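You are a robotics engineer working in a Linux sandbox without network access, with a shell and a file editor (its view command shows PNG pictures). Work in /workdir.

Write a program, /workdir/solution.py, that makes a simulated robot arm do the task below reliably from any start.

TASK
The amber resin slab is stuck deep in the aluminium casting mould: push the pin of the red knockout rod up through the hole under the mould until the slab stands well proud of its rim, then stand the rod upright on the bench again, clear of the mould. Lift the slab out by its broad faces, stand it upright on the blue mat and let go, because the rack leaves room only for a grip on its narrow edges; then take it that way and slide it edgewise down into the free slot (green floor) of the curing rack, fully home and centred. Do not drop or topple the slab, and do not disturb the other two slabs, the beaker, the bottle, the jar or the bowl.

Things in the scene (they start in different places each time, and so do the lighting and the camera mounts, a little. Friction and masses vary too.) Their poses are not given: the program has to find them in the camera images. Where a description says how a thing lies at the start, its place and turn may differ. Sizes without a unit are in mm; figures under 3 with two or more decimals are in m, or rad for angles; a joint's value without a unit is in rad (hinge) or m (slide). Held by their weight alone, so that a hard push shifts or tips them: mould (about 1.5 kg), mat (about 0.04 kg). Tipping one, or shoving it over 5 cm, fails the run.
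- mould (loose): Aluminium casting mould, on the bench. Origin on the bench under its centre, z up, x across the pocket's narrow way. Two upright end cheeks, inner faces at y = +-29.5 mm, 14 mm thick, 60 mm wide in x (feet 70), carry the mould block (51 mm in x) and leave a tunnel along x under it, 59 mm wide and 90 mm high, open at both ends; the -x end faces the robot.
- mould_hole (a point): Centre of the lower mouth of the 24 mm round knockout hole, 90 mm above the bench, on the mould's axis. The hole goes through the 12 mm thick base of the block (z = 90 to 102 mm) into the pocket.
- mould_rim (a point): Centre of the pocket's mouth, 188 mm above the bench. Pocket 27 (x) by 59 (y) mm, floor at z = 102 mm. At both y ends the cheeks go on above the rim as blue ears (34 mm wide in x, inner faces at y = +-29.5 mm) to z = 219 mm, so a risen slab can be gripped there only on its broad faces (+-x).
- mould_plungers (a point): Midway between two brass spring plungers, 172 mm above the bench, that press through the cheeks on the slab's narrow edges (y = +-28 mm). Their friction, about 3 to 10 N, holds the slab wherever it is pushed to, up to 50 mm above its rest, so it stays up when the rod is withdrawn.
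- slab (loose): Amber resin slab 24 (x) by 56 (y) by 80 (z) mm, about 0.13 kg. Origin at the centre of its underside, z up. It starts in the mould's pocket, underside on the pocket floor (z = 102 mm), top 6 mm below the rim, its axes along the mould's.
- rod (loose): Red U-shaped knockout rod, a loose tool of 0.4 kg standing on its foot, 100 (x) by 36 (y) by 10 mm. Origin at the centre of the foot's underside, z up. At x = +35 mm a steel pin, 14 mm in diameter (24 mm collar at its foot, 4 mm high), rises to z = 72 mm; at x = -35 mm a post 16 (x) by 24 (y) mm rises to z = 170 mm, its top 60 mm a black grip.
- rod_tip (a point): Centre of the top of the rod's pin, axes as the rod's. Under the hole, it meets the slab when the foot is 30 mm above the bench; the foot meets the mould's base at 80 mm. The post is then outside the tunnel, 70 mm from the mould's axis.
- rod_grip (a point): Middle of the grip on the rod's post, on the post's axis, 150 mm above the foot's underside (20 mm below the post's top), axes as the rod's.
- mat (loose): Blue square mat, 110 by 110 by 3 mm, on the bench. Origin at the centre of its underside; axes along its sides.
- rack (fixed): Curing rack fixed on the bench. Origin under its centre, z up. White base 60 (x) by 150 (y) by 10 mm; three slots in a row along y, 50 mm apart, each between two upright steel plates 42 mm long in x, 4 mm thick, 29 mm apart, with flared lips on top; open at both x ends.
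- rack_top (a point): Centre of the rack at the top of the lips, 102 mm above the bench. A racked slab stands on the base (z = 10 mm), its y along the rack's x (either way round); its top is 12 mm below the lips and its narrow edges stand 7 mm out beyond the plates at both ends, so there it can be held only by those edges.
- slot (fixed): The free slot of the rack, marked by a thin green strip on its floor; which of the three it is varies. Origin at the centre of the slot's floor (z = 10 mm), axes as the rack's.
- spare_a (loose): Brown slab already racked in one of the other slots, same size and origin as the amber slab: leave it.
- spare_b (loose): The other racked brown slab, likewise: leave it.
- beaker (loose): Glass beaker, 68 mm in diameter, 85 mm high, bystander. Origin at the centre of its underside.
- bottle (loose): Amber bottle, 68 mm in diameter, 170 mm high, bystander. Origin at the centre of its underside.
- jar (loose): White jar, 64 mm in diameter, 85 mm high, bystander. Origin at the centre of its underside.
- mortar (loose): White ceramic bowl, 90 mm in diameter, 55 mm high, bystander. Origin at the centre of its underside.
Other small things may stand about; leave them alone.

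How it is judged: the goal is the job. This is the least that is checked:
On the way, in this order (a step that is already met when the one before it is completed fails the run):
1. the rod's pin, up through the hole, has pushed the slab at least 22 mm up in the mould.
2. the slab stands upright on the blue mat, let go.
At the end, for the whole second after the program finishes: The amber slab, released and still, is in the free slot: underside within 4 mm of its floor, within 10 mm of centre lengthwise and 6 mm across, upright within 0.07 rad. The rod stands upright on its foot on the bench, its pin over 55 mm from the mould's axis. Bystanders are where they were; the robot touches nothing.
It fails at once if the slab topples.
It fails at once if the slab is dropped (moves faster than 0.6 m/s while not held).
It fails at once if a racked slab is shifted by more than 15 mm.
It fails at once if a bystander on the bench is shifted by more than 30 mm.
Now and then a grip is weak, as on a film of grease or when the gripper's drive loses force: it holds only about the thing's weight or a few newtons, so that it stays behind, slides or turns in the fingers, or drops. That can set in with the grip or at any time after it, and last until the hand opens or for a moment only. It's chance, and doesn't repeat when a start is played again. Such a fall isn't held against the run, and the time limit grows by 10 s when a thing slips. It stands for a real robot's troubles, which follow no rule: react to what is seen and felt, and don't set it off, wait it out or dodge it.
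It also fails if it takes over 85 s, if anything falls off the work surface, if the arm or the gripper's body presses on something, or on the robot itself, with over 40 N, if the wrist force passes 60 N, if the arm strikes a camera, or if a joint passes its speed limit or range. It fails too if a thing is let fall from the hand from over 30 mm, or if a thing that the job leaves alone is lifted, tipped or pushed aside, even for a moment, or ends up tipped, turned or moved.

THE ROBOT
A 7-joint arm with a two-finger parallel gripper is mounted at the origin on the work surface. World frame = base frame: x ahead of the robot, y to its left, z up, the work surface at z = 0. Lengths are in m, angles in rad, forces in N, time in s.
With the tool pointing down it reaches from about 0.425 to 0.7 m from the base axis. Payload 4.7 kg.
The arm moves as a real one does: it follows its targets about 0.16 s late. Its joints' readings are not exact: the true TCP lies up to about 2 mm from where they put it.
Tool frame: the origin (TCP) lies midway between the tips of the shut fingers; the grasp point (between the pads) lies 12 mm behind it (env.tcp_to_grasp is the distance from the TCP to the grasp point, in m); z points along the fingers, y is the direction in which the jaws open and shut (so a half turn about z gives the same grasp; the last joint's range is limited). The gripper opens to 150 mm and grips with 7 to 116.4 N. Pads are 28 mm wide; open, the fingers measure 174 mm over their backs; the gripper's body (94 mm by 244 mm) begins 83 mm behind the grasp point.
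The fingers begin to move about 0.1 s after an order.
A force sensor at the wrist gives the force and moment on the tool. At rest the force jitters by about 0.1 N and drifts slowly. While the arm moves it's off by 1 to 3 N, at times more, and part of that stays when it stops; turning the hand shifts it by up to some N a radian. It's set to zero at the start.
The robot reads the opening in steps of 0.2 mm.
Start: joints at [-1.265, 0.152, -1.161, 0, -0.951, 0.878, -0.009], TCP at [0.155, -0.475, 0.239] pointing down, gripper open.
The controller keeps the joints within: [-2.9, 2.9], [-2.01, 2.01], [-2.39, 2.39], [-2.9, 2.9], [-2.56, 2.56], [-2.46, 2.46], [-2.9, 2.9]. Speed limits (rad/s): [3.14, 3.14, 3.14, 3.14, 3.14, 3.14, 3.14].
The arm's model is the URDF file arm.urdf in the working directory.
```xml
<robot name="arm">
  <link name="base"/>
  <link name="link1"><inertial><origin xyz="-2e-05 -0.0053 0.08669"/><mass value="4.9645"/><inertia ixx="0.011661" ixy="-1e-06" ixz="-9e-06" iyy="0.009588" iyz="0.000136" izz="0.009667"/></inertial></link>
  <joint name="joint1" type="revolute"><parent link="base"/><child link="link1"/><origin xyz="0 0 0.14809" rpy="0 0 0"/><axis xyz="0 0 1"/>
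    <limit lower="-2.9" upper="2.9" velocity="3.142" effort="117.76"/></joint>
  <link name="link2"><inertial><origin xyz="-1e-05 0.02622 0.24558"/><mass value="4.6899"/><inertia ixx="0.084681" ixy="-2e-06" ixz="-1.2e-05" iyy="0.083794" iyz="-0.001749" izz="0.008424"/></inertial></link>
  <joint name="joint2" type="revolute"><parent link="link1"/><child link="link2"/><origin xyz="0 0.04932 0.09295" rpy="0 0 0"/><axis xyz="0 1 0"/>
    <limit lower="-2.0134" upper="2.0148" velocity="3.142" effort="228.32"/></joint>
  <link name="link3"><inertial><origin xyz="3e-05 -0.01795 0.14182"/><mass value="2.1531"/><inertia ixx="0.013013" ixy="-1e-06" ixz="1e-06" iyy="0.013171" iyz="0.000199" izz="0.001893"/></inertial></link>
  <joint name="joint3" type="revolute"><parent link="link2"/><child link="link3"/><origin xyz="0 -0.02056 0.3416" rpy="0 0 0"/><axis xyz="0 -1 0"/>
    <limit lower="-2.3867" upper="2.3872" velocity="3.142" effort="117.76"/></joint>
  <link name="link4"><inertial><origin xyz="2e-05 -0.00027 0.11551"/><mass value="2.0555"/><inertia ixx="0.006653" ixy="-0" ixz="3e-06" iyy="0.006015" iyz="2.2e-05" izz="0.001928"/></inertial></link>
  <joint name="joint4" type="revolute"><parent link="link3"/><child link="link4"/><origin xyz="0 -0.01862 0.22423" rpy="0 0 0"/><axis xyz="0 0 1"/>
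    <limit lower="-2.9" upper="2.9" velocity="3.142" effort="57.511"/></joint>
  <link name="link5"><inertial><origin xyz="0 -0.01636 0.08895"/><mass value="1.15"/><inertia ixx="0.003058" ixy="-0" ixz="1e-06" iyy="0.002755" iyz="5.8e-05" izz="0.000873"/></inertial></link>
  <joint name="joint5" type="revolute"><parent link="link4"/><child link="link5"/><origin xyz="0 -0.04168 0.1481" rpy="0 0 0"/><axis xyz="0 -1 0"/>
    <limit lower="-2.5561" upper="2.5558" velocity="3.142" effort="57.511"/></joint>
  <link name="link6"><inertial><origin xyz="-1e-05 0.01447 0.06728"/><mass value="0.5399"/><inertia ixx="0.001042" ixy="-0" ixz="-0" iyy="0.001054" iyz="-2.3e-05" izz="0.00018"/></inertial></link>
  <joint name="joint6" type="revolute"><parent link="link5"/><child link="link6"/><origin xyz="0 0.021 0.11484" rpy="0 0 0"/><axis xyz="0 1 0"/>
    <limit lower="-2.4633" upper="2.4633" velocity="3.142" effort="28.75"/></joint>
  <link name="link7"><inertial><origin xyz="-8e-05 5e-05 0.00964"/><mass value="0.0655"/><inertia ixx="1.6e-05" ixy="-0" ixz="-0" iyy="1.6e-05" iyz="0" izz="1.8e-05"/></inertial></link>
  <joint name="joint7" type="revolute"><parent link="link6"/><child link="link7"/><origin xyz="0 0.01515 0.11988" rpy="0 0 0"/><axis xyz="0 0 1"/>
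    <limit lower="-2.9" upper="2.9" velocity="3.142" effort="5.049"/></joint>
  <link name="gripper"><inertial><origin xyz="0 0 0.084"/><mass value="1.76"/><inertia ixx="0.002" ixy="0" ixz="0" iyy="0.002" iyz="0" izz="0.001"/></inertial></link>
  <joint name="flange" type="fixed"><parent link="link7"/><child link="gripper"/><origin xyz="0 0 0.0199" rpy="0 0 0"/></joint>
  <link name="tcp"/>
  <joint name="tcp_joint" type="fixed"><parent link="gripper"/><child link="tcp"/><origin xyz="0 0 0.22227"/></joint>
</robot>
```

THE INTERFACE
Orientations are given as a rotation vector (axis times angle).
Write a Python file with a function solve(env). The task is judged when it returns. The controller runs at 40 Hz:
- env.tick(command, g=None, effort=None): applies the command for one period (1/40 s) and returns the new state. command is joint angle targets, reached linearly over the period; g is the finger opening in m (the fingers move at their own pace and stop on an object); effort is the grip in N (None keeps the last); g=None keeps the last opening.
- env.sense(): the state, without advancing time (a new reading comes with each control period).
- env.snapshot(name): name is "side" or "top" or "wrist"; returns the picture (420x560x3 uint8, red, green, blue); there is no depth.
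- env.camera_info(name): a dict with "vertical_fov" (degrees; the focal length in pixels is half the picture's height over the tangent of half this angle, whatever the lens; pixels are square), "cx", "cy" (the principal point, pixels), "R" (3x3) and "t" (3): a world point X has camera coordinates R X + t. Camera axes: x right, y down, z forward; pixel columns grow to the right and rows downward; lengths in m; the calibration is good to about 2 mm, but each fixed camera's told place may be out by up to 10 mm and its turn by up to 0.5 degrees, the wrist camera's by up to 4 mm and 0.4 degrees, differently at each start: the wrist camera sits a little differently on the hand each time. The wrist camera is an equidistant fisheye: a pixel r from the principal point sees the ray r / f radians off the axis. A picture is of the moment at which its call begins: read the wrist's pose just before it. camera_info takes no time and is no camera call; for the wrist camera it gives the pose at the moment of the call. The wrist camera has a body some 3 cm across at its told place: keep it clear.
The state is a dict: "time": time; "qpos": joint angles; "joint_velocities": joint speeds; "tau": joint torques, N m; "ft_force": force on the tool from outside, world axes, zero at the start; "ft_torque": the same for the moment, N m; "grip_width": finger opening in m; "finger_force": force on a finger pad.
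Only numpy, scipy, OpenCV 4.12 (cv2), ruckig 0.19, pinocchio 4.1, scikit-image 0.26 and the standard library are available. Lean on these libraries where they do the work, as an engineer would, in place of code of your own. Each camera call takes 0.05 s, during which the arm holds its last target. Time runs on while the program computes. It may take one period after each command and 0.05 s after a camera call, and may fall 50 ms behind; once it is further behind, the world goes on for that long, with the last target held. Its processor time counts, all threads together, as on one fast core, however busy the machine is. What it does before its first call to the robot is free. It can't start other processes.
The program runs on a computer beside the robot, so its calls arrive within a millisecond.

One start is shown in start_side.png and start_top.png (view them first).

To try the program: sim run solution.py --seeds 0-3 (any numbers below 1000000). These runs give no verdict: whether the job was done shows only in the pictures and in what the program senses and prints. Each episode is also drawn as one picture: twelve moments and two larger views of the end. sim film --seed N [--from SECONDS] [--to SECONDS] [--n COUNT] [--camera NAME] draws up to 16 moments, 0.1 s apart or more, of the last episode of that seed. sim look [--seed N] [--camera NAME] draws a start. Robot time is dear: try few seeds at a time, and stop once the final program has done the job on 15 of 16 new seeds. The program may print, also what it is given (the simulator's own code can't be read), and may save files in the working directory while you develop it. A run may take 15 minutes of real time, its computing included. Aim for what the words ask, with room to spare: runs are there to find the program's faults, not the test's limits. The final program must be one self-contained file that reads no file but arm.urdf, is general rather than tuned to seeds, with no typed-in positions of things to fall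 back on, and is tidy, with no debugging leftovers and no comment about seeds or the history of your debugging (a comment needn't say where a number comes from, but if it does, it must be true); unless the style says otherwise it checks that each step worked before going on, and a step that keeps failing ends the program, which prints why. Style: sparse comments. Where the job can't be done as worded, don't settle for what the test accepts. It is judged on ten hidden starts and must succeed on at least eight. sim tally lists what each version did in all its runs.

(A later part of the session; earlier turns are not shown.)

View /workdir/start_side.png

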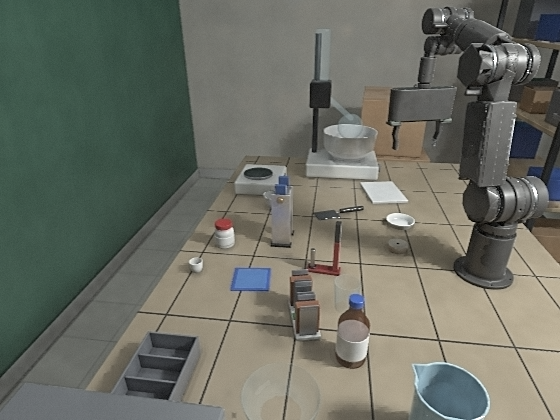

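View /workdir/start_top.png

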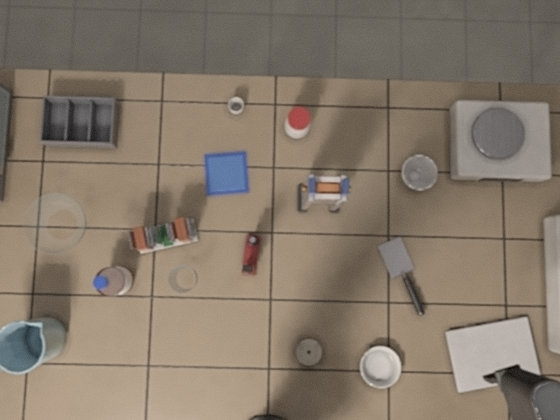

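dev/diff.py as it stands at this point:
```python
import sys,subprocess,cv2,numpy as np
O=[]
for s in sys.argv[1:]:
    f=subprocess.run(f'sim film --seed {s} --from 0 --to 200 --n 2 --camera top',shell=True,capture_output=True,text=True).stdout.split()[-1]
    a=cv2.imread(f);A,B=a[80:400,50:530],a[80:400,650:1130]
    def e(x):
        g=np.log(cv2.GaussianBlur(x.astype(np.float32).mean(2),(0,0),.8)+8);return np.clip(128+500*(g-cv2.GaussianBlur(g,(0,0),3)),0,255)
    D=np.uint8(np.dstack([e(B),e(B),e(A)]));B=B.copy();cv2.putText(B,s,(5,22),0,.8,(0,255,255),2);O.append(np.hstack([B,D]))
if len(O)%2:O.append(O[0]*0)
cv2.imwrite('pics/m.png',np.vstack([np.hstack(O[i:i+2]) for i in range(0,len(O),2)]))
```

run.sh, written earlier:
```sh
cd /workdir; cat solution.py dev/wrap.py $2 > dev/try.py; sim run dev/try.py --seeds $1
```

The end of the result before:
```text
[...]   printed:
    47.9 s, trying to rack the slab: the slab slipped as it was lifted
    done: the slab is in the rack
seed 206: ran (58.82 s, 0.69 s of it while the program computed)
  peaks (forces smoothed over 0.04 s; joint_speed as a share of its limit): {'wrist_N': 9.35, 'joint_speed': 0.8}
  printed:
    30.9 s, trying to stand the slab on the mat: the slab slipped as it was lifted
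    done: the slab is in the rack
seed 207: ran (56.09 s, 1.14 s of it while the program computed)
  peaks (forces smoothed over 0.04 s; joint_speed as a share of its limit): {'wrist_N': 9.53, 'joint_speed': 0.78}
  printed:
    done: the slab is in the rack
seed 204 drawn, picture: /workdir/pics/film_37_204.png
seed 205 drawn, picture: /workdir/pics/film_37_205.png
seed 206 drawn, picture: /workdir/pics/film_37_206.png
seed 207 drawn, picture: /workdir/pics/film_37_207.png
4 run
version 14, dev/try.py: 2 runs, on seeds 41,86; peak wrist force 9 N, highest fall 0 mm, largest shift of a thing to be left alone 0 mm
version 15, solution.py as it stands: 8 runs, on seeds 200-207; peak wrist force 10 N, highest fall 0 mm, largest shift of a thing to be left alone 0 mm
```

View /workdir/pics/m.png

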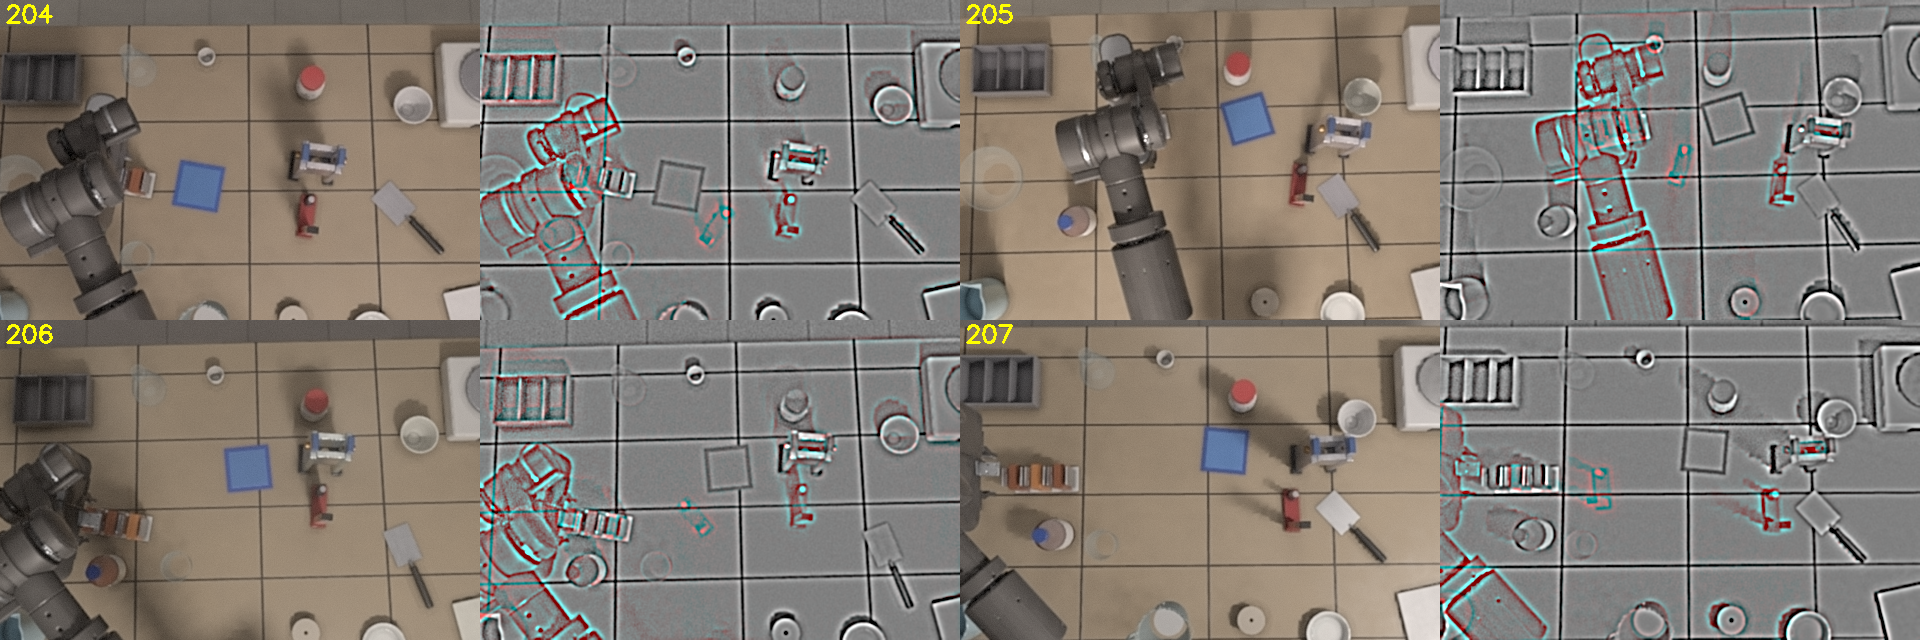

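```bash
cd /workdir && sim film --seed 204 --from 38.6 --to 41.6 --n 16 --camera side; sim film --seed 206 --from 28.2 --to 31.2 --n 16 --camera wrist; cat dev/wrap.py
```

```text
picture: /workdir/pics/part_22_204.png
picture: /workdir/pics/part_23_206.png

import pickle,glob,functools
_solve=solve
class _Env:
    def __init__(s,e): s.e=e;s.L=[];s.V=[];s.ev=[]
    def sense(s): return s.e.sense()
    def camera_info(s,n): s.i=s.e.camera_info(n);return s.i
    def snapshot(s,n):
        st=s.e.sense();im=s.e.snapshot(n);s.V.append((st['time'],n,s.i,im,st));return im
    def tick(s,q,g=None,e=None):
        st=s.e.tick(q,g,e);s.L.append((np.array(q),g,e,st));return st
def solve(env):
    np.set_printoptions(precision=1,suppress=True,linewidth=200)
    E=_Env(env);out=[]
    def fmt(r):
        if isinstance(r,np.ndarray) and r.shape==(4,4): return str(pose_of(r)*[1e3,1e3,1e3,57.3,57.3])
        if isinstance(r,tuple): return ' '.join(map(fmt,r))
        if isinstance(r,(float,np.floating)): return '%.3f'%r
        return str(r) if isinstance(r,(bool,str,np.bool_)) else ''
    def hook(c,n):
        f=getattr(c,n)
        def g(s,*a,**k):
            t=env.sense()['time'];i=len(E.L);r=None
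            try:
                r=f(s,*a,**k);return r
            finally:
                x=''
                if c is Arm and len(E.L)>i:
                    F=np.array([l[3]['ft_force'] for l in E.L[i:]]);x='F %s..%s end %s w %.1f ff %.0f z %.1f err %s'%(F.min(0),F.max(0),F[-1],s.state['grip_width']*1e3,s.state['finger_force'],s.hand()[2,3]*1e3,(s.hand()[:3,3]-s.pose[:3])*1e3)
                out.append('%5.2f +%.2f %s %s -> %s %s'%(t,env.sense()['time']-t,n,'' if n=='fit' else fmt(a),fmt(r),x))
        setattr(c,n,g)
    for c,ns in ((View,['fit']),(Arm,['feel','settle','fingers','move']),(Job,[n for n in 'survey knock_out park_rod slab_to_mat slab_to_rack take_rod carry_rod check_rod see_mould push_slab parking_place take_slab see_slab lower_slab lift_slab set_rod_down'.split() if hasattr(Job,n)])):
        for n in ns:hook(c,n)
    jobs=[];i0=Job.__init__
    def i1(s,e):jobs.append(s);i0(s,e)
    Job.__init__=i1
    try:
        _solve(E);J=jobs[0]
        if J.slab is not None:print('slab in slot',fmt(np.linalg.inv(J.slot)@J.slab),'pushes',sum('push_slab' in o for o in out),'depths',[o.split()[4] for o in out if 'take_slab' in o],'short',[o.split()[-1] for o in out if 'lower_slab' in o],'min ff',min([l[3]['finger_force'] for a,l in zip(E.L,E.L[3:]) if l[1]<l[3]['grip_width']-.005 and l[3]['finger_force']>0 and a[3]['finger_force']>1] or [0]))
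    finally:
        k=len(glob.glob('data/r*.pk'));print('log',k)
        open('data/r%d.txt'%k,'w').write('\n'.join(out)+'\n');pickle.dump((E.L,E.V),open('data/r%d.pk'%k,'wb'))
```

View /workdir/pics/part_22_204.png

View /workdir/pics/part_23_206.png

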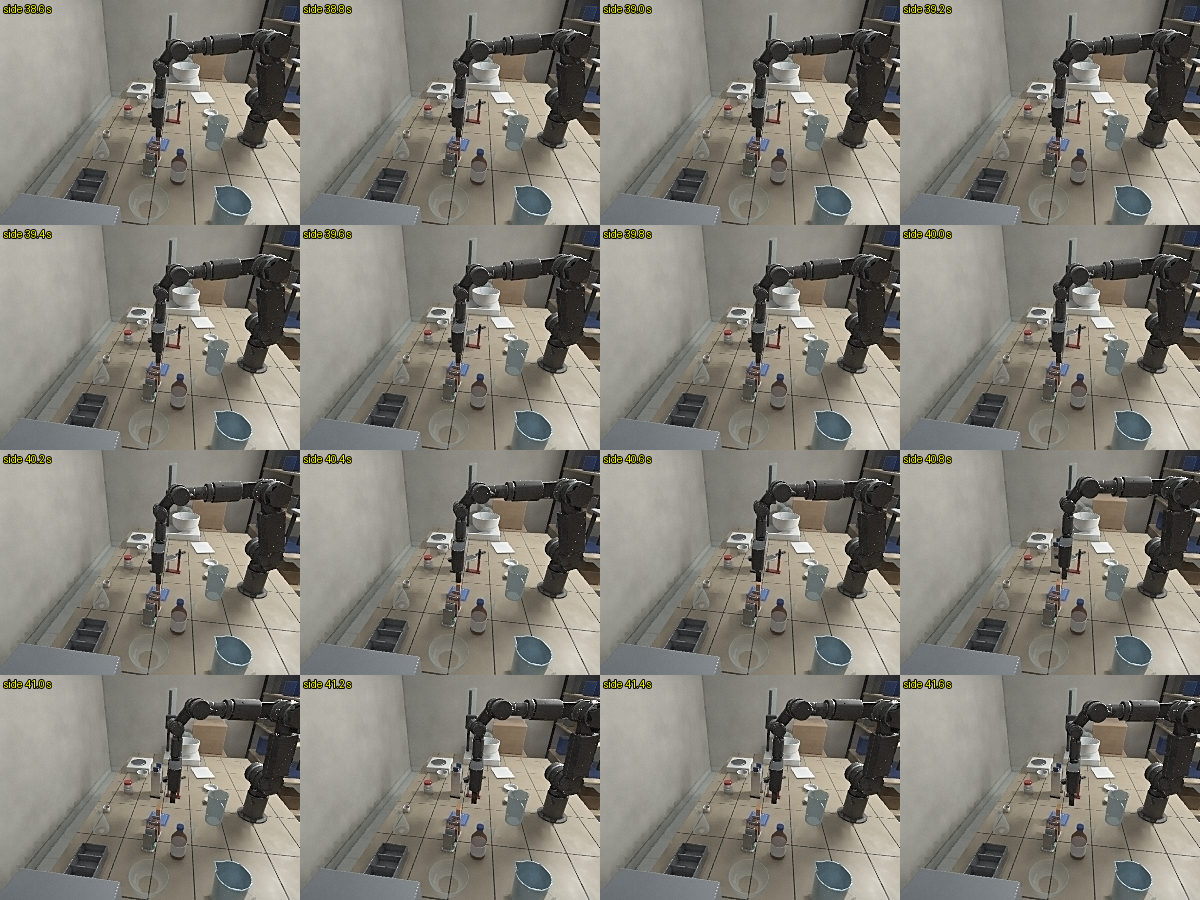

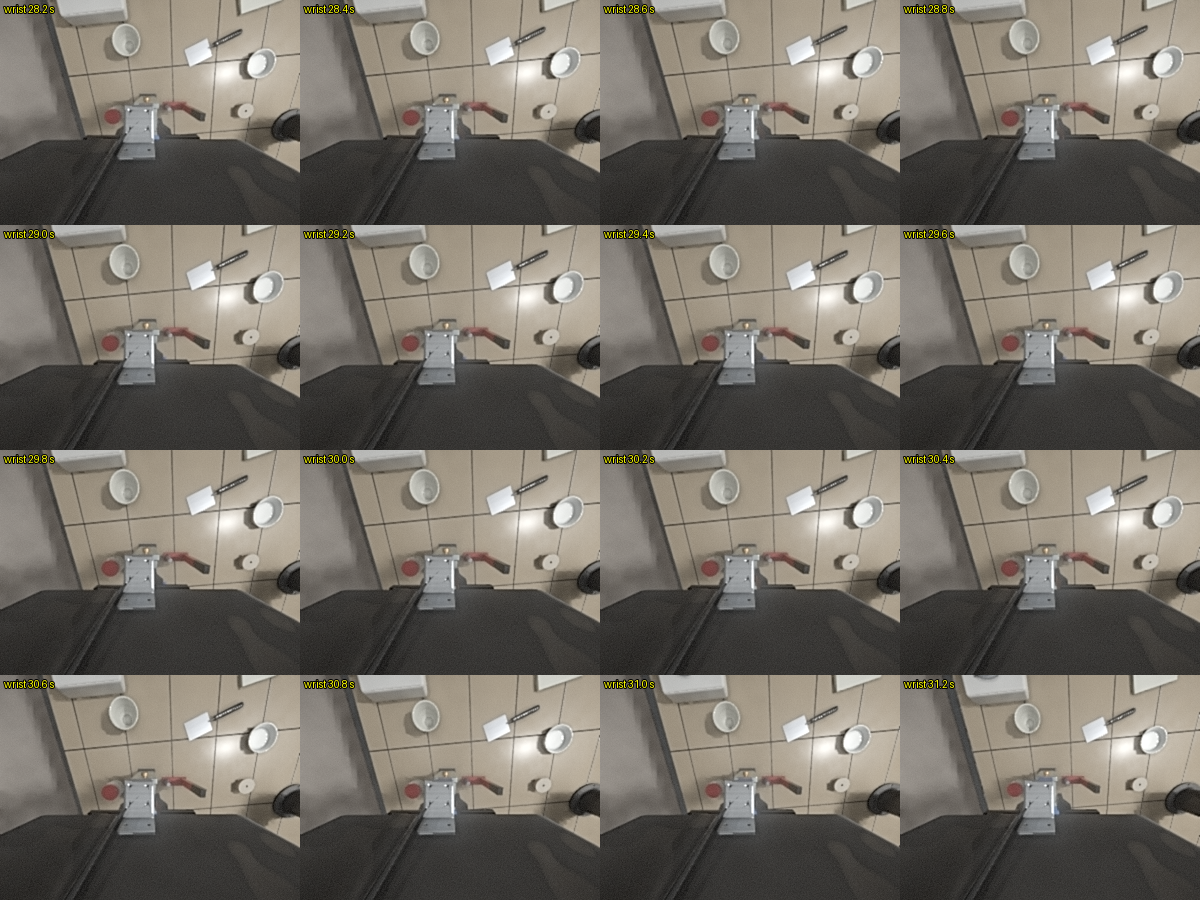

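```bash
cd /workdir && sh dev/run.sh 206 && python - <<'E'
import glob,pickle,re,numpy as np
fs=sorted(glob.glob('data/r*.txt'),key=lambda f:int(re.findall(r'\d+',f)[0]))
for f in fs[-13:]:
    L,_=pickle.load(open(f[:-3]+'pk','rb'))
    t=np.array([l[3]['time'] for l in L]);ff=np.array([l[3]['finger_force'] for l in L])
    o=[]
    for line in open(f):
        if ' lift_slab' in line:
            a,b=map(float,line.split()[:2]);m=(t>a)&(t<a+b)
            o.append('%.1f: %.1f..%.1f'%(a,ff[m].min(),ff[m].max()))
    print(f,o)
E
```

```text
seed 206: ran (55.98 s, 0.51 s of it while the program computed)
  peaks (forces smoothed over 0.04 s; joint_speed as a share of its limit): {'wrist_N': 8.5, 'joint_speed': 0.78}
  printed:
    43.4 s, trying to rack the slab: the slab slipped as it was lifted
    done: the slab is in the rack
    slab in slot [  -0.8    0.3    0.  -179.9    0. ] pushes 1 depths ['0.026', '0.009', '0.009'] short ['-0.003', '0.000'] min ff 16.58059537410736
    log 26
seed 206 drawn, picture: /workdir/pics/film_38_206.png
1 run
data/r14.txt ['27.6: 44.9..44.9', '40.6: 45.0..45.0', '51.7: 45.0..47.2']
data/r15.txt ['29.3: 44.9..44.9', '39.7: 45.0..45.0']
data/r16.txt ['29.5: 44.7..44.7', '40.2: 45.0..45.0']
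data/r17.txt ['28.2: 44.7..44.7', '38.4: 45.0..45.0']
data/r18.txt ['35.3: 44.8..44.8', '48.1: 45.0..45.0']
data/r19.txt ['29.6: 44.7..44.7', '42.8: 45.0..45.0']
data/r20.txt ['28.8: 44.5..44.5', '39.0: 45.0..45.0']
data/r21.txt ['29.1: 44.9..44.9', '41.8: 45.0..45.0']
data/r22.txt ['43.1: 44.8..44.9', '53.4: 45.0..45.0']
data/r23.txt ['34.5: 44.9..44.9', '45.3: 45.0..45.0', '60.5: 45.0..45.0']
data/r24.txt ['37.3: 44.9..44.9', '47.9: 45.0..45.0']
data/r25.txt ['35.5: 45.0..45.0', '46.1: 45.0..45.0']
data/r26.txt ['28.7: 44.7..44.7', '40.6: 0.0..45.0', '45.7: 45.0..45.0']
```

```bash
cd /workdir && sed -n '/slab_to_mat/,$p' data/r26.txt | cut -c1-210 | head -40; python - <<'E'
import pickle,numpy as np
np.set_printoptions(precision=1,suppress=True)
L,_=pickle.load(open('data/r26.pk','rb'))
for q,g,e,s in L:
    if 40.2<s['time']<42.0: print('%.3f g%.1f w%.1f ff%.1f'%(s['time'],g*1e3,s['grip_width']*1e3,s['finger_force']),np.array(s['ft_force']))
E
```

```text
24.53 +13.65 slab_to_mat  ->  
38.18 +0.70 move    -> False F [ -2.9 -18.9  -1.8]..[3.9 4.2 3.9] end [-0.7  4.2 -1.2] w 79.9 ff 0 z 106.8 err [-1.5 -2.2  8.8]
38.88 +0.43 settle 0.003 ->  F [-0.1 -2.4 -2. ]..[1.2 1.6 0.8] end [ 0.5 -0.   0.2] w 79.9 ff 0 z 99.1 err [1.  0.5 1.1]
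39.31 +0.57 feel 0.074 0.070   -> False F [-0.3 -1.4 -0.7]..[0.9 0.5 1.2] end [-0.1 -0.1 -0.1] w 79.9 ff 0 z 77.8 err [-0.3 -0.8  3.8]
39.88 +0.40 settle  ->  F [-0.1 -0.7 -0.2]..[0.5 0.  0.3] end [ 0.1 -0.1  0.3] w 79.9 ff 0 z 74.2 err [ 0.1 -0.8  0.2]
40.28 +0.35 fingers 0.048  ->  F [-0.1 -0.7 -1.1]..[0.2 1.2 0.8] end [-0.  -0.5  0.4] w 55.7 ff 45 z 74.1 err [ 0.2 -0.6  0.1]
38.18 +2.45 take_slab 0.056 0.009 ->  
40.63 +0.12 move  -> True F [-0.3 -0.8  0.2]..[ 0.1 -0.4  0.4] end [-0.2 -0.8  0.4] w 55.9 ff 19 z 74.1 err [ 0.2 -0.6 -1.1]
40.98 +0.27 feel 0.074 0.080    -> False F [-0.5 -0.6  0. ]..[-0.  -0.2  0.4] end [-0.3 -0.6  0.3] w 55.9 ff 17 z 74.2 err [0.2 0.  0.2]
41.41 +0.40 fingers 0.070 ->  F [-0.5 -0.6 -0. ]..[0.5 0.1 0.5] end [ 0.  -0.3  0.5] w 70.0 ff 0 z 73.7 err [ 0.1  0.2 -0.3]
41.81 +0.72 move  -> False F [-0.7 -0.9 -2.5]..[0.7 0.5 1.1] end [ 0.3 -0.2  1.1] w 70.0 ff 0 z 105.0 err [ 0.1  0.2 -4. ]
40.63 +1.90 lift_slab 0.056 0.194 ->  
42.53 +0.65 move    -> False F [ -5.4 -12.3  -1.8]..[3.1 6.  2. ] end [-5.4  6.   2. ] w 70.0 ff 0 z 142.8 err [ 6.9 -1.7  2.8]
43.18 +0.25 settle 0.010 ->  F [-3.8 -0.9 -0.7]..[0.1 5.2 2. ] end [ 0.1 -0.3 -0.2] w 70.0 ff 0 z 141.8 err [-0.1  2.3  1.8]
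43.48 +0.00 fit  -> [623.6  28.7   1.4 -44.3   0. ] 1.000 
42.53 +0.95 see_slab  ->  
38.18 +5.30 slab_to_rack  ->  
43.48 +0.70 move    -> False F [ -3.  -18.1  -2.5]..[4.1 6.2 2.8] end [-0.6  6.2  0.5] w 79.9 ff 0 z 107.5 err [-1.9 -3.7  9.5]
44.18 +0.38 settle 0.003 ->  F [-0.3 -4.1 -1.6]..[0.8 1.5 0.9] end [-0.1 -0.1  0.5] w 79.9 ff 0 z 99.5 err [1.3 1.7 1.5]
44.56 +0.57 feel 0.074 0.070   -> False F [-0.9 -0.5 -0.3]..[0.9 0.6 1.4] end [-0.2  0.1  0.2] w 79.9 ff 0 z 77.8 err [-0.4  0.1  3.8]
45.13 +0.20 settle  ->  F [-0.1 -0.2 -0.2]..[0.6 0.1 0.3] end [ 0.3 -0.1  0.3] w 79.9 ff 0 z 74.4 err [ 0.  -0.1  0.4]
45.33 +0.35 fingers 0.048  ->  F [-0.6 -1.   0.3]..[0.4 0.2 1.2] end [ 0.3 -0.1  0.5] w 55.7 ff 45 z 74.2 err [ 0.1 -0.1  0.2]
43.48 +2.20 take_slab 0.056 0.009 ->  
45.68 +1.20 move  -> False F [-1.5 -1.3 -4.1]..[1.8 1.4 0.8] end [0.  0.1 0.1] w 55.7 ff 45 z 190.8 err [ 0.4 -0.1 -3.2]
45.68 +1.20 lift_slab 0.056 0.194 ->  
46.88 +1.62 move      -> False F [ -3.4 -11.4  -3.6]..[3.1 8.  0.9] end [ 0.9  1.9 -0.2] w 55.7 ff 45 z 203.7 err [2.5 0.5 9.7]
48.51 +0.52 settle 0.001 ->  F [-0.2 -0.1 -3. ]..[ 1.1  1.3 -0.2] end [ 0.5  0.3 -0.7] w 55.7 ff 45 z 194.8 err [-0.6 -0.2  0.8]
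49.03 +2.53 feel 0.087 0.045    -> False F [-0.9 -0.3 -2.1]..[ 1.4  1.4 -0.1] end [ 0.8  0.9 -2.1] w 55.7 ff 45 z 90.9 err [ 0.1 -0.2  3.9]
51.56 +0.90 feel 0.078 0.012 2.200   -> True F [-0.  -0.1 -2.4]..[0.8 1.  5.1] end [0.5 0.3 2.5] w 55.7 ff 45 z 81.1 err [ 0.2 -0.2  0. ]
46.88 +5.58 lower_slab 0.056  0.194 -> 0.000 
52.46 +0.40 fingers 0.070 ->  F [-0.2  0.2 -0.4]..[0.8 1.1 2.6] end [0.8 1.  0.8] w 70.0 ff 0 z 81.0 err [ 0.2 -0.1 -0.1]
52.86 +0.73 move  -> False F [-0.6 -0.6 -1.4]..[1.2 1.6 1.9] end [0.1 0.2 1. ] w 70.0 ff 0 z 112.3 err [ 0.5  0.3 -3.8]
53.58 +0.80 move    -> False F [-2.7 -5.2 -2.9]..[3.3 4.9 3.1] end [ 3.1  4.9 -1.8] w 70.0 ff 0 z 169.6 err [ -1.8 -14.3   4.6]
54.38 +0.25 settle 0.010 ->  F [-2.3  0.3 -0.9]..[1.6 8.3 0.4] end [1.1 0.5 0.1] w 70.0 ff 0 z 167.3 err [-0.2 -1.8  2.3]
54.68 +0.00 fit  -> [485.2 289.    8.3 -98.8   0. ] 0.789 
53.58 +1.10 see_slab  ->  
43.48 +11.20 slab_to_rack  ->  
40.208 g80.0 w79.9 ff0.0 [-0.  -0.4  0.1]
40.233 g80.0 w79.9 ff0.0 [ 0.  -0.2  0.3]
40.258 g80.0 w79.9 ff0.0 [ 0.1 -0.3  0.2]
40.283 g80.0 w79.9 ff0.0 [ 0.1 -0.1  0.3]
40.308 g48.0 w79.9 ff0.0 [-0.  -0.2  0.3]
40.333 g48.0 w79.9 ff0.0 [ 0.  -0.4  0.1]
40.358 g48.0 w79.9 ff0.0 [ 0.1 -0.3  0.2]
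40.383 g48.0 w79.9 ff0.0 [ 0.1 -0.2  0.2]
40.408 g48.0 w78.5 ff0.0 [ 0.1 -0.1 -0.1]
40.433 g48.0 w75.1 ff0.0 [-0.  0.  0.]
40.458 g48.0 w71.0 ff0.0 [-0.1 -0.2  0.1]
40.483 g48.0 w66.4 ff0.0 [ 0.1 -0.2  0.1]
40.508 g48.0 w61.5 ff0.0 [ 0.1 -0.1  0.1]
40.533 g48.0 w56.3 ff0.1 [ 0.2  1.2 -1.1]
40.558 g48.0 w55.7 ff45.0 [ 0.2 -0.7 -0.8]
40.583 g48.0 w55.7 ff45.0 [ 0.1 -0.1  0.8]
40.608 g48.0 w55.7 ff45.0 [-0.  -0.4  0.5]
40.633 g48.0 w55.7 ff45.0 [-0.  -0.5  0.4]
40.658 g48.0 w55.7 ff45.0 [-0.3 -0.6  0.3]
40.683 g48.0 w55.7 ff45.0 [ 0.1 -0.4  0.3]
40.708 g48.0 w55.7 ff45.0 [ 0.  -0.5  0.4]
40.733 g48.0 w55.9 ff23.5 [ 0.1 -0.4  0.2]
40.758 g48.0 w55.9 ff18.7 [-0.2 -0.8  0.4]
40.783 g48.0 w55.9 ff17.3 [-0.1 -0.9  0.4]
40.808 g48.0 w55.9 ff16.8 [-0.3 -0.6  0.4]
40.833 g48.0 w55.9 ff16.7 [-0.3 -0.7  0.1]
40.858 g48.0 w55.9 ff16.6 [-0.5 -0.6  0.5]
40.883 g48.0 w55.9 ff16.6 [-0.1 -0.6  0.3]
40.908 g48.0 w55.9 ff16.6 [-0.3 -0.7  0.5]
40.933 g48.0 w55.9 ff16.6 [-0.4 -0.5  0.3]
40.958 g48.0 w55.9 ff16.6 [-0.5 -0.7  0.2]
40.983 g48.0 w55.9 ff16.6 [-0.3 -0.6  0.1]
41.008 g48.0 w55.9 ff16.6 [-0.5 -0.6  0. ]
41.033 g48.0 w55.9 ff16.6 [-0.  -0.5  0.1]
41.058 g48.0 w55.9 ff16.6 [-0.2 -0.5  0.1]
41.083 g48.0 w55.9 ff16.6 [-0.1 -0.5  0.3]
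41.108 g48.0 w55.9 ff16.6 [-0.2 -0.2  0.3]
41.133 g48.0 w55.9 ff16.6 [-0.1 -0.5  0.3]
41.158 g48.0 w55.9 ff16.6 [-0.2 -0.6  0.2]
41.183 g48.0 w55.9 ff16.6 [-0.2 -0.6  0.2]
41.208 g48.0 w55.9 ff16.6 [-0.1 -0.3  0.4]
41.233 g48.0 w55.9 ff16.6 [-0.2 -0.6  0.2]
41.258 g48.0 w55.9 ff16.6 [-0.3 -0.6  0.3]
41.283 g48.0 w55.9 ff16.6 [-0.1 -0.5  0.4]
41.308 g48.0 w55.9 ff16.6 [-0.1 -0.4  0.3]
41.333 g48.0 w55.9 ff16.6 [-0.1 -0.4  0.3]
41.358 g48.0 w55.9 ff16.6 [-0.1 -0.3  0.1]
41.383 g48.0 w55.9 ff16.6 [-0.  -0.5  0.3]
41.408 g48.0 w55.9 ff16.6 [-0.1 -0.4  0.2]
41.433 g70.0 w55.9 ff16.6 [-0.2 -0.6  0.2]
41.458 g70.0 w55.9 ff16.6 [-0.1 -0.5  0.3]
41.483 g70.0 w55.9 ff16.6 [-0.1 -0.5  0.2]
41.508 g70.0 w55.9 ff16.6 [-0.  -0.4  0.4]
41.533 g70.0 w57.5 ff0.0 [-0.2  0.1  0.2]
41.558 g70.0 w60.7 ff0.0 [-0.  -0.3  0.2]
41.583 g70.0 w64.4 ff0.0 [-0.1  0.1 -0. ]
41.608 g70.0 w66.7 ff0.0 [-0.5  0.1  0.1]
41.633 g70.0 w68.1 ff0.0 [ 0.1 -0.1  0.3]
41.658 g70.0 w68.9 ff0.0 [ 0.5 -0.1  0.4]
41.683 g70.0 w69.3 ff0.0 [-0.2 -0.5  0.3]
41.708 g70.0 w69.6 ff0.0 [-0.4 -0.4  0.2]
41.733 g70.0 w69.8 ff0.0 [ 0.2 -0.5  0.2]
41.758 g70.0 w69.8 ff0.0 [ 0.1 -0.4  0.4]
41.783 g70.0 w70.0 ff0.0 [ 0.1 -0.3  0.5]
41.808 g70.0 w70.0 ff0.0 [ 0.  -0.3  0.5]
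41.833 g70.0 w70.0 ff0.0 [ 0.1 -0.4  0.4]
41.858 g70.0 w70.0 ff0.0 [-0.2 -0.5  0.5]
41.883 g70.0 w70.0 ff0.0 [-0.  -0.4  0.3]
41.908 g70.0 w70.0 ff0.0 [ 0.2 -0.3  0.1]
41.933 g70.0 w70.0 ff0.0 [ 0.2 -0.3  0.5]
41.958 g70.0 w70.0 ff0.0 [ 0.  -0.2  0.3]
41.983 g70.0 w70.0 ff0.0 [ 0.  -0.2  0.3]
```

```bash
cd /workdir && sim run solution.py --seeds 208-211 && python dev/diff.py 208 209 210 211
```

View /workdir/pics/m.png

```text
seed 208: ran (52.34 s, 0.74 s of it while the program computed)
  peaks (forces smoothed over 0.04 s; joint_speed as a share of its limit): {'wrist_N': 8.94, 'joint_speed': 0.8}
  printed:
    done: the slab is in the rack
seed 209: ran (52.03 s, 0.73 s of it while the program computed)
  peaks (forces smoothed over 0.04 s; joint_speed as a share of its limit): {'wrist_N': 8.46, 'joint_speed': 0.77}
  printed:
    done: the slab is in the rack
seed 210: ran (51.08 s, 0.71 s of it while the program computed)
  peaks (forces smoothed over 0.04 s; joint_speed as a share of its limit): {'wrist_N': 8.85, 'joint_speed': 0.78}
  printed:
    done: the slab is in the rack
seed 211: ran (52.44 s, 0.82 s of it while the program computed)
  peaks (forces smoothed over 0.04 s; joint_speed as a share of its limit): {'wrist_N': 8.41, 'joint_speed': 0.78}
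  printed:
    done: the slab is in the rack
seed 208 drawn, picture: /workdir/pics/film_42_208.png
seed 209 drawn, picture: /workdir/pics/film_42_209.png
seed 210 drawn, picture: /workdir/pics/film_42_210.png
seed 211 drawn, picture: /workdir/pics/film_42_211.png
4 run
```

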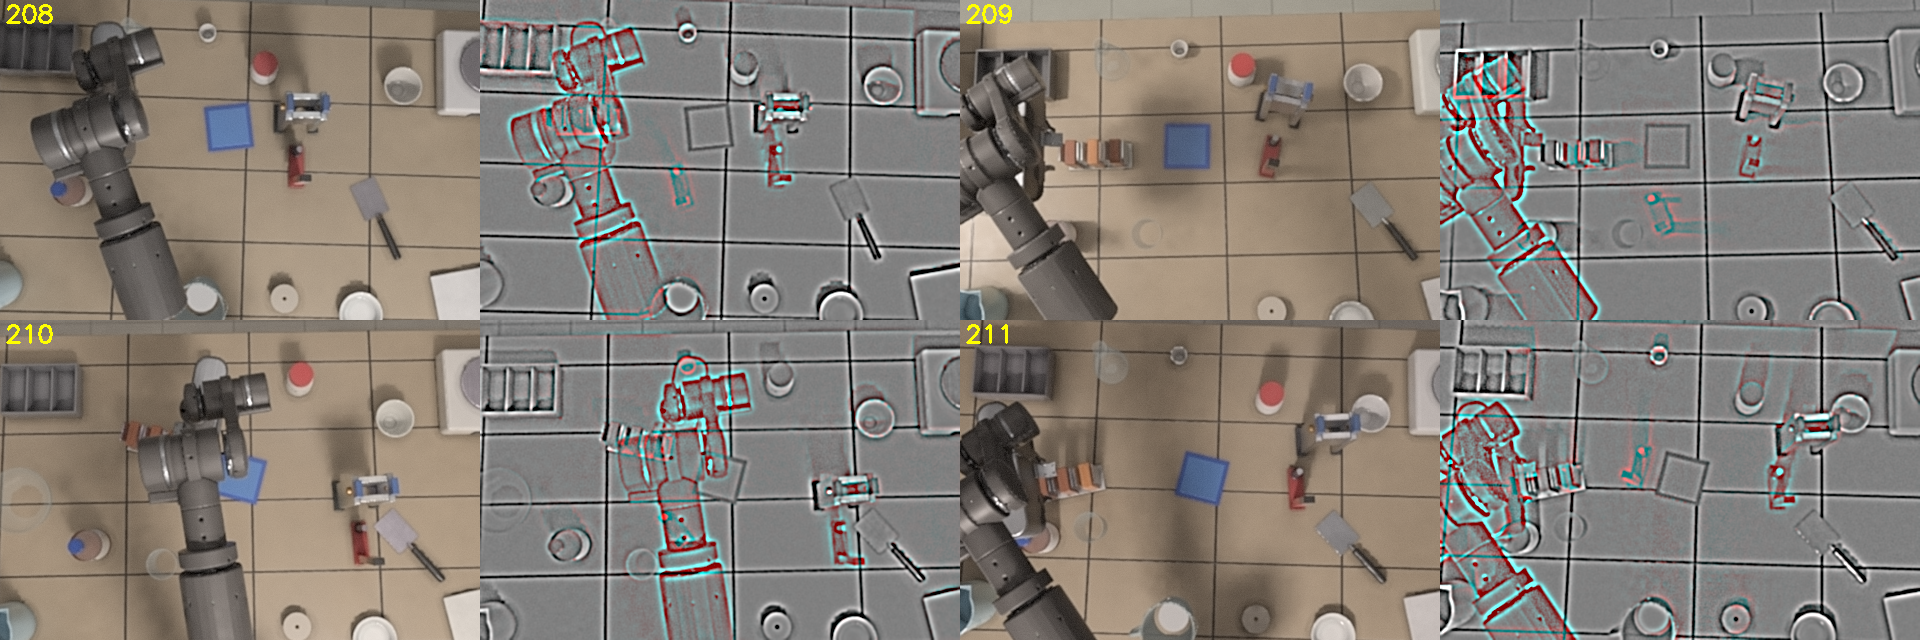

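```bash
cd /workdir && sim run solution.py --seeds 212-215 && python dev/diff.py 212 213 214 215; sim tally | tail -3
python - <<'E'
import glob,cv2,numpy as np
T=[]
for s in range(200,216):
    f=sorted(glob.glob(f'pics/film_*_{s}.png'))[0]
    a=cv2.imread(f)[700:940,170:430];a=cv2.resize(a,None,fx=1.5,fy=1.5);cv2.putText(a,str(s),(5,22),0,.8,(0,0,255),2);T.append(a)
cv2.imwrite('pics/ends.png',np.vstack([np.hstack(T[i:i+4]) for i in range(0,16,4)]))
E
```

View /workdir/pics/m.png

View /workdir/pics/ends.png

```text
seed 212: ran (65.84 s, 0.62 s of it while the program computed)
  peaks (forces smoothed over 0.04 s; joint_speed as a share of its limit): {'wrist_N': 9.03, 'joint_speed': 0.78}
  printed:
    14.3 s, trying to knock the slab up: the rod did not come up properly
    23.7 s, trying to knock the slab up: the rod is slipping or has met something
    done: the slab is in the rack
seed 213: ran (54.97 s, 0.57 s of it while the program computed)
  peaks (forces smoothed over 0.04 s; joint_speed as a share of its limit): {'wrist_N': 8.99, 'joint_speed': 0.78}
  printed:
    30.4 s, trying to stand the slab on the mat: the slab slipped as it was lifted
    done: the slab is in the rack
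seed 214: ran (49.56 s, 0.71 s of it while the program computed)
  peaks (forces smoothed over 0.04 s; joint_speed as a share of its limit): {'wrist_N': 8.72, 'joint_speed': 0.77}
  printed:
    done: the slab is in the rack
seed 215: ran (51.63 s, 1.03 s of it while the program computed)
  peaks (forces smoothed over 0.04 s; joint_speed as a share of its limit): {'wrist_N': 8.87, 'joint_speed': 0.79}
  printed:
    done: the slab is in the rack
seed 212 drawn, picture: /workdir/pics/film_46_212.png
seed 213 drawn, picture: /workdir/pics/film_46_213.png
seed 214 drawn, picture: /workdir/pics/film_46_214.png
seed 215 drawn, picture: /workdir/pics/film_46_215.png
4 run
version 14, dev/try.py: 2 runs, on seeds 41,86; peak wrist force 9 N, highest fall 0 mm, largest shift of a thing to be left alone 0 mm
version 15, solution.py as it stands: 16 runs, on seeds 200-215; peak wrist force 10 N, highest fall 0 mm, largest shift of a thing to be left alone 0 mm
version 16, dev/try.py: 1 runs, on seeds 206; peak wrist force 8 N, highest fall 0 mm, largest shift of a thing to be left alone 0 mm
```

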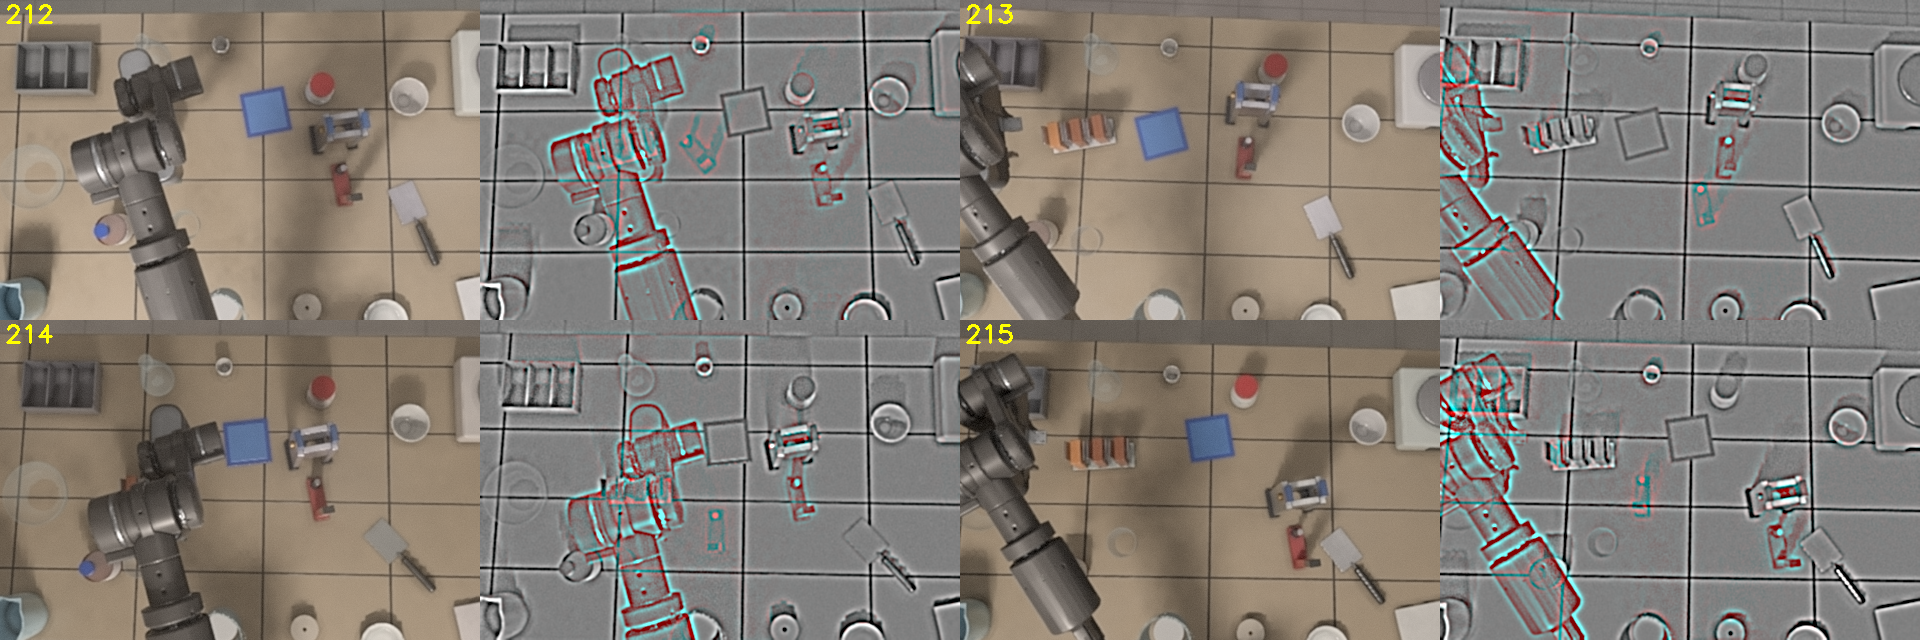

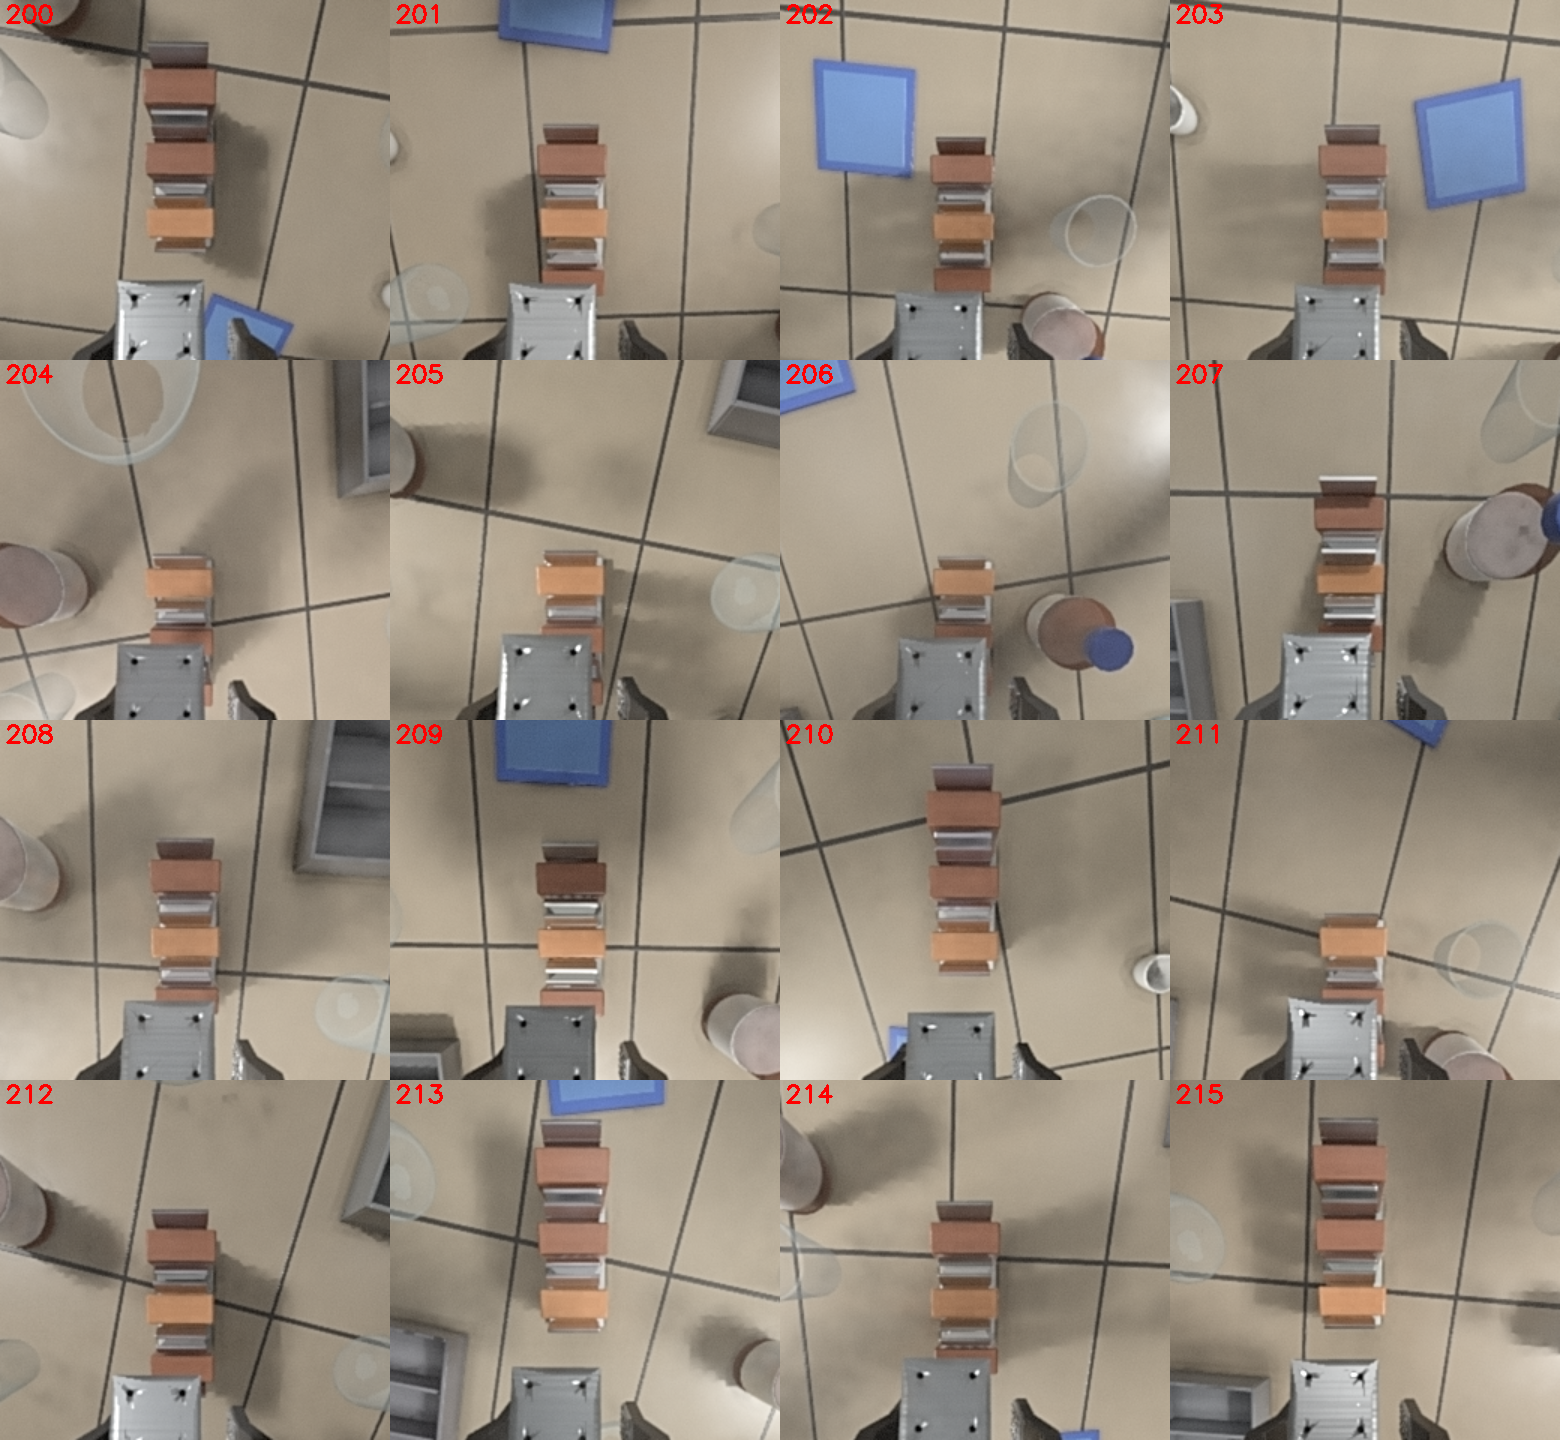

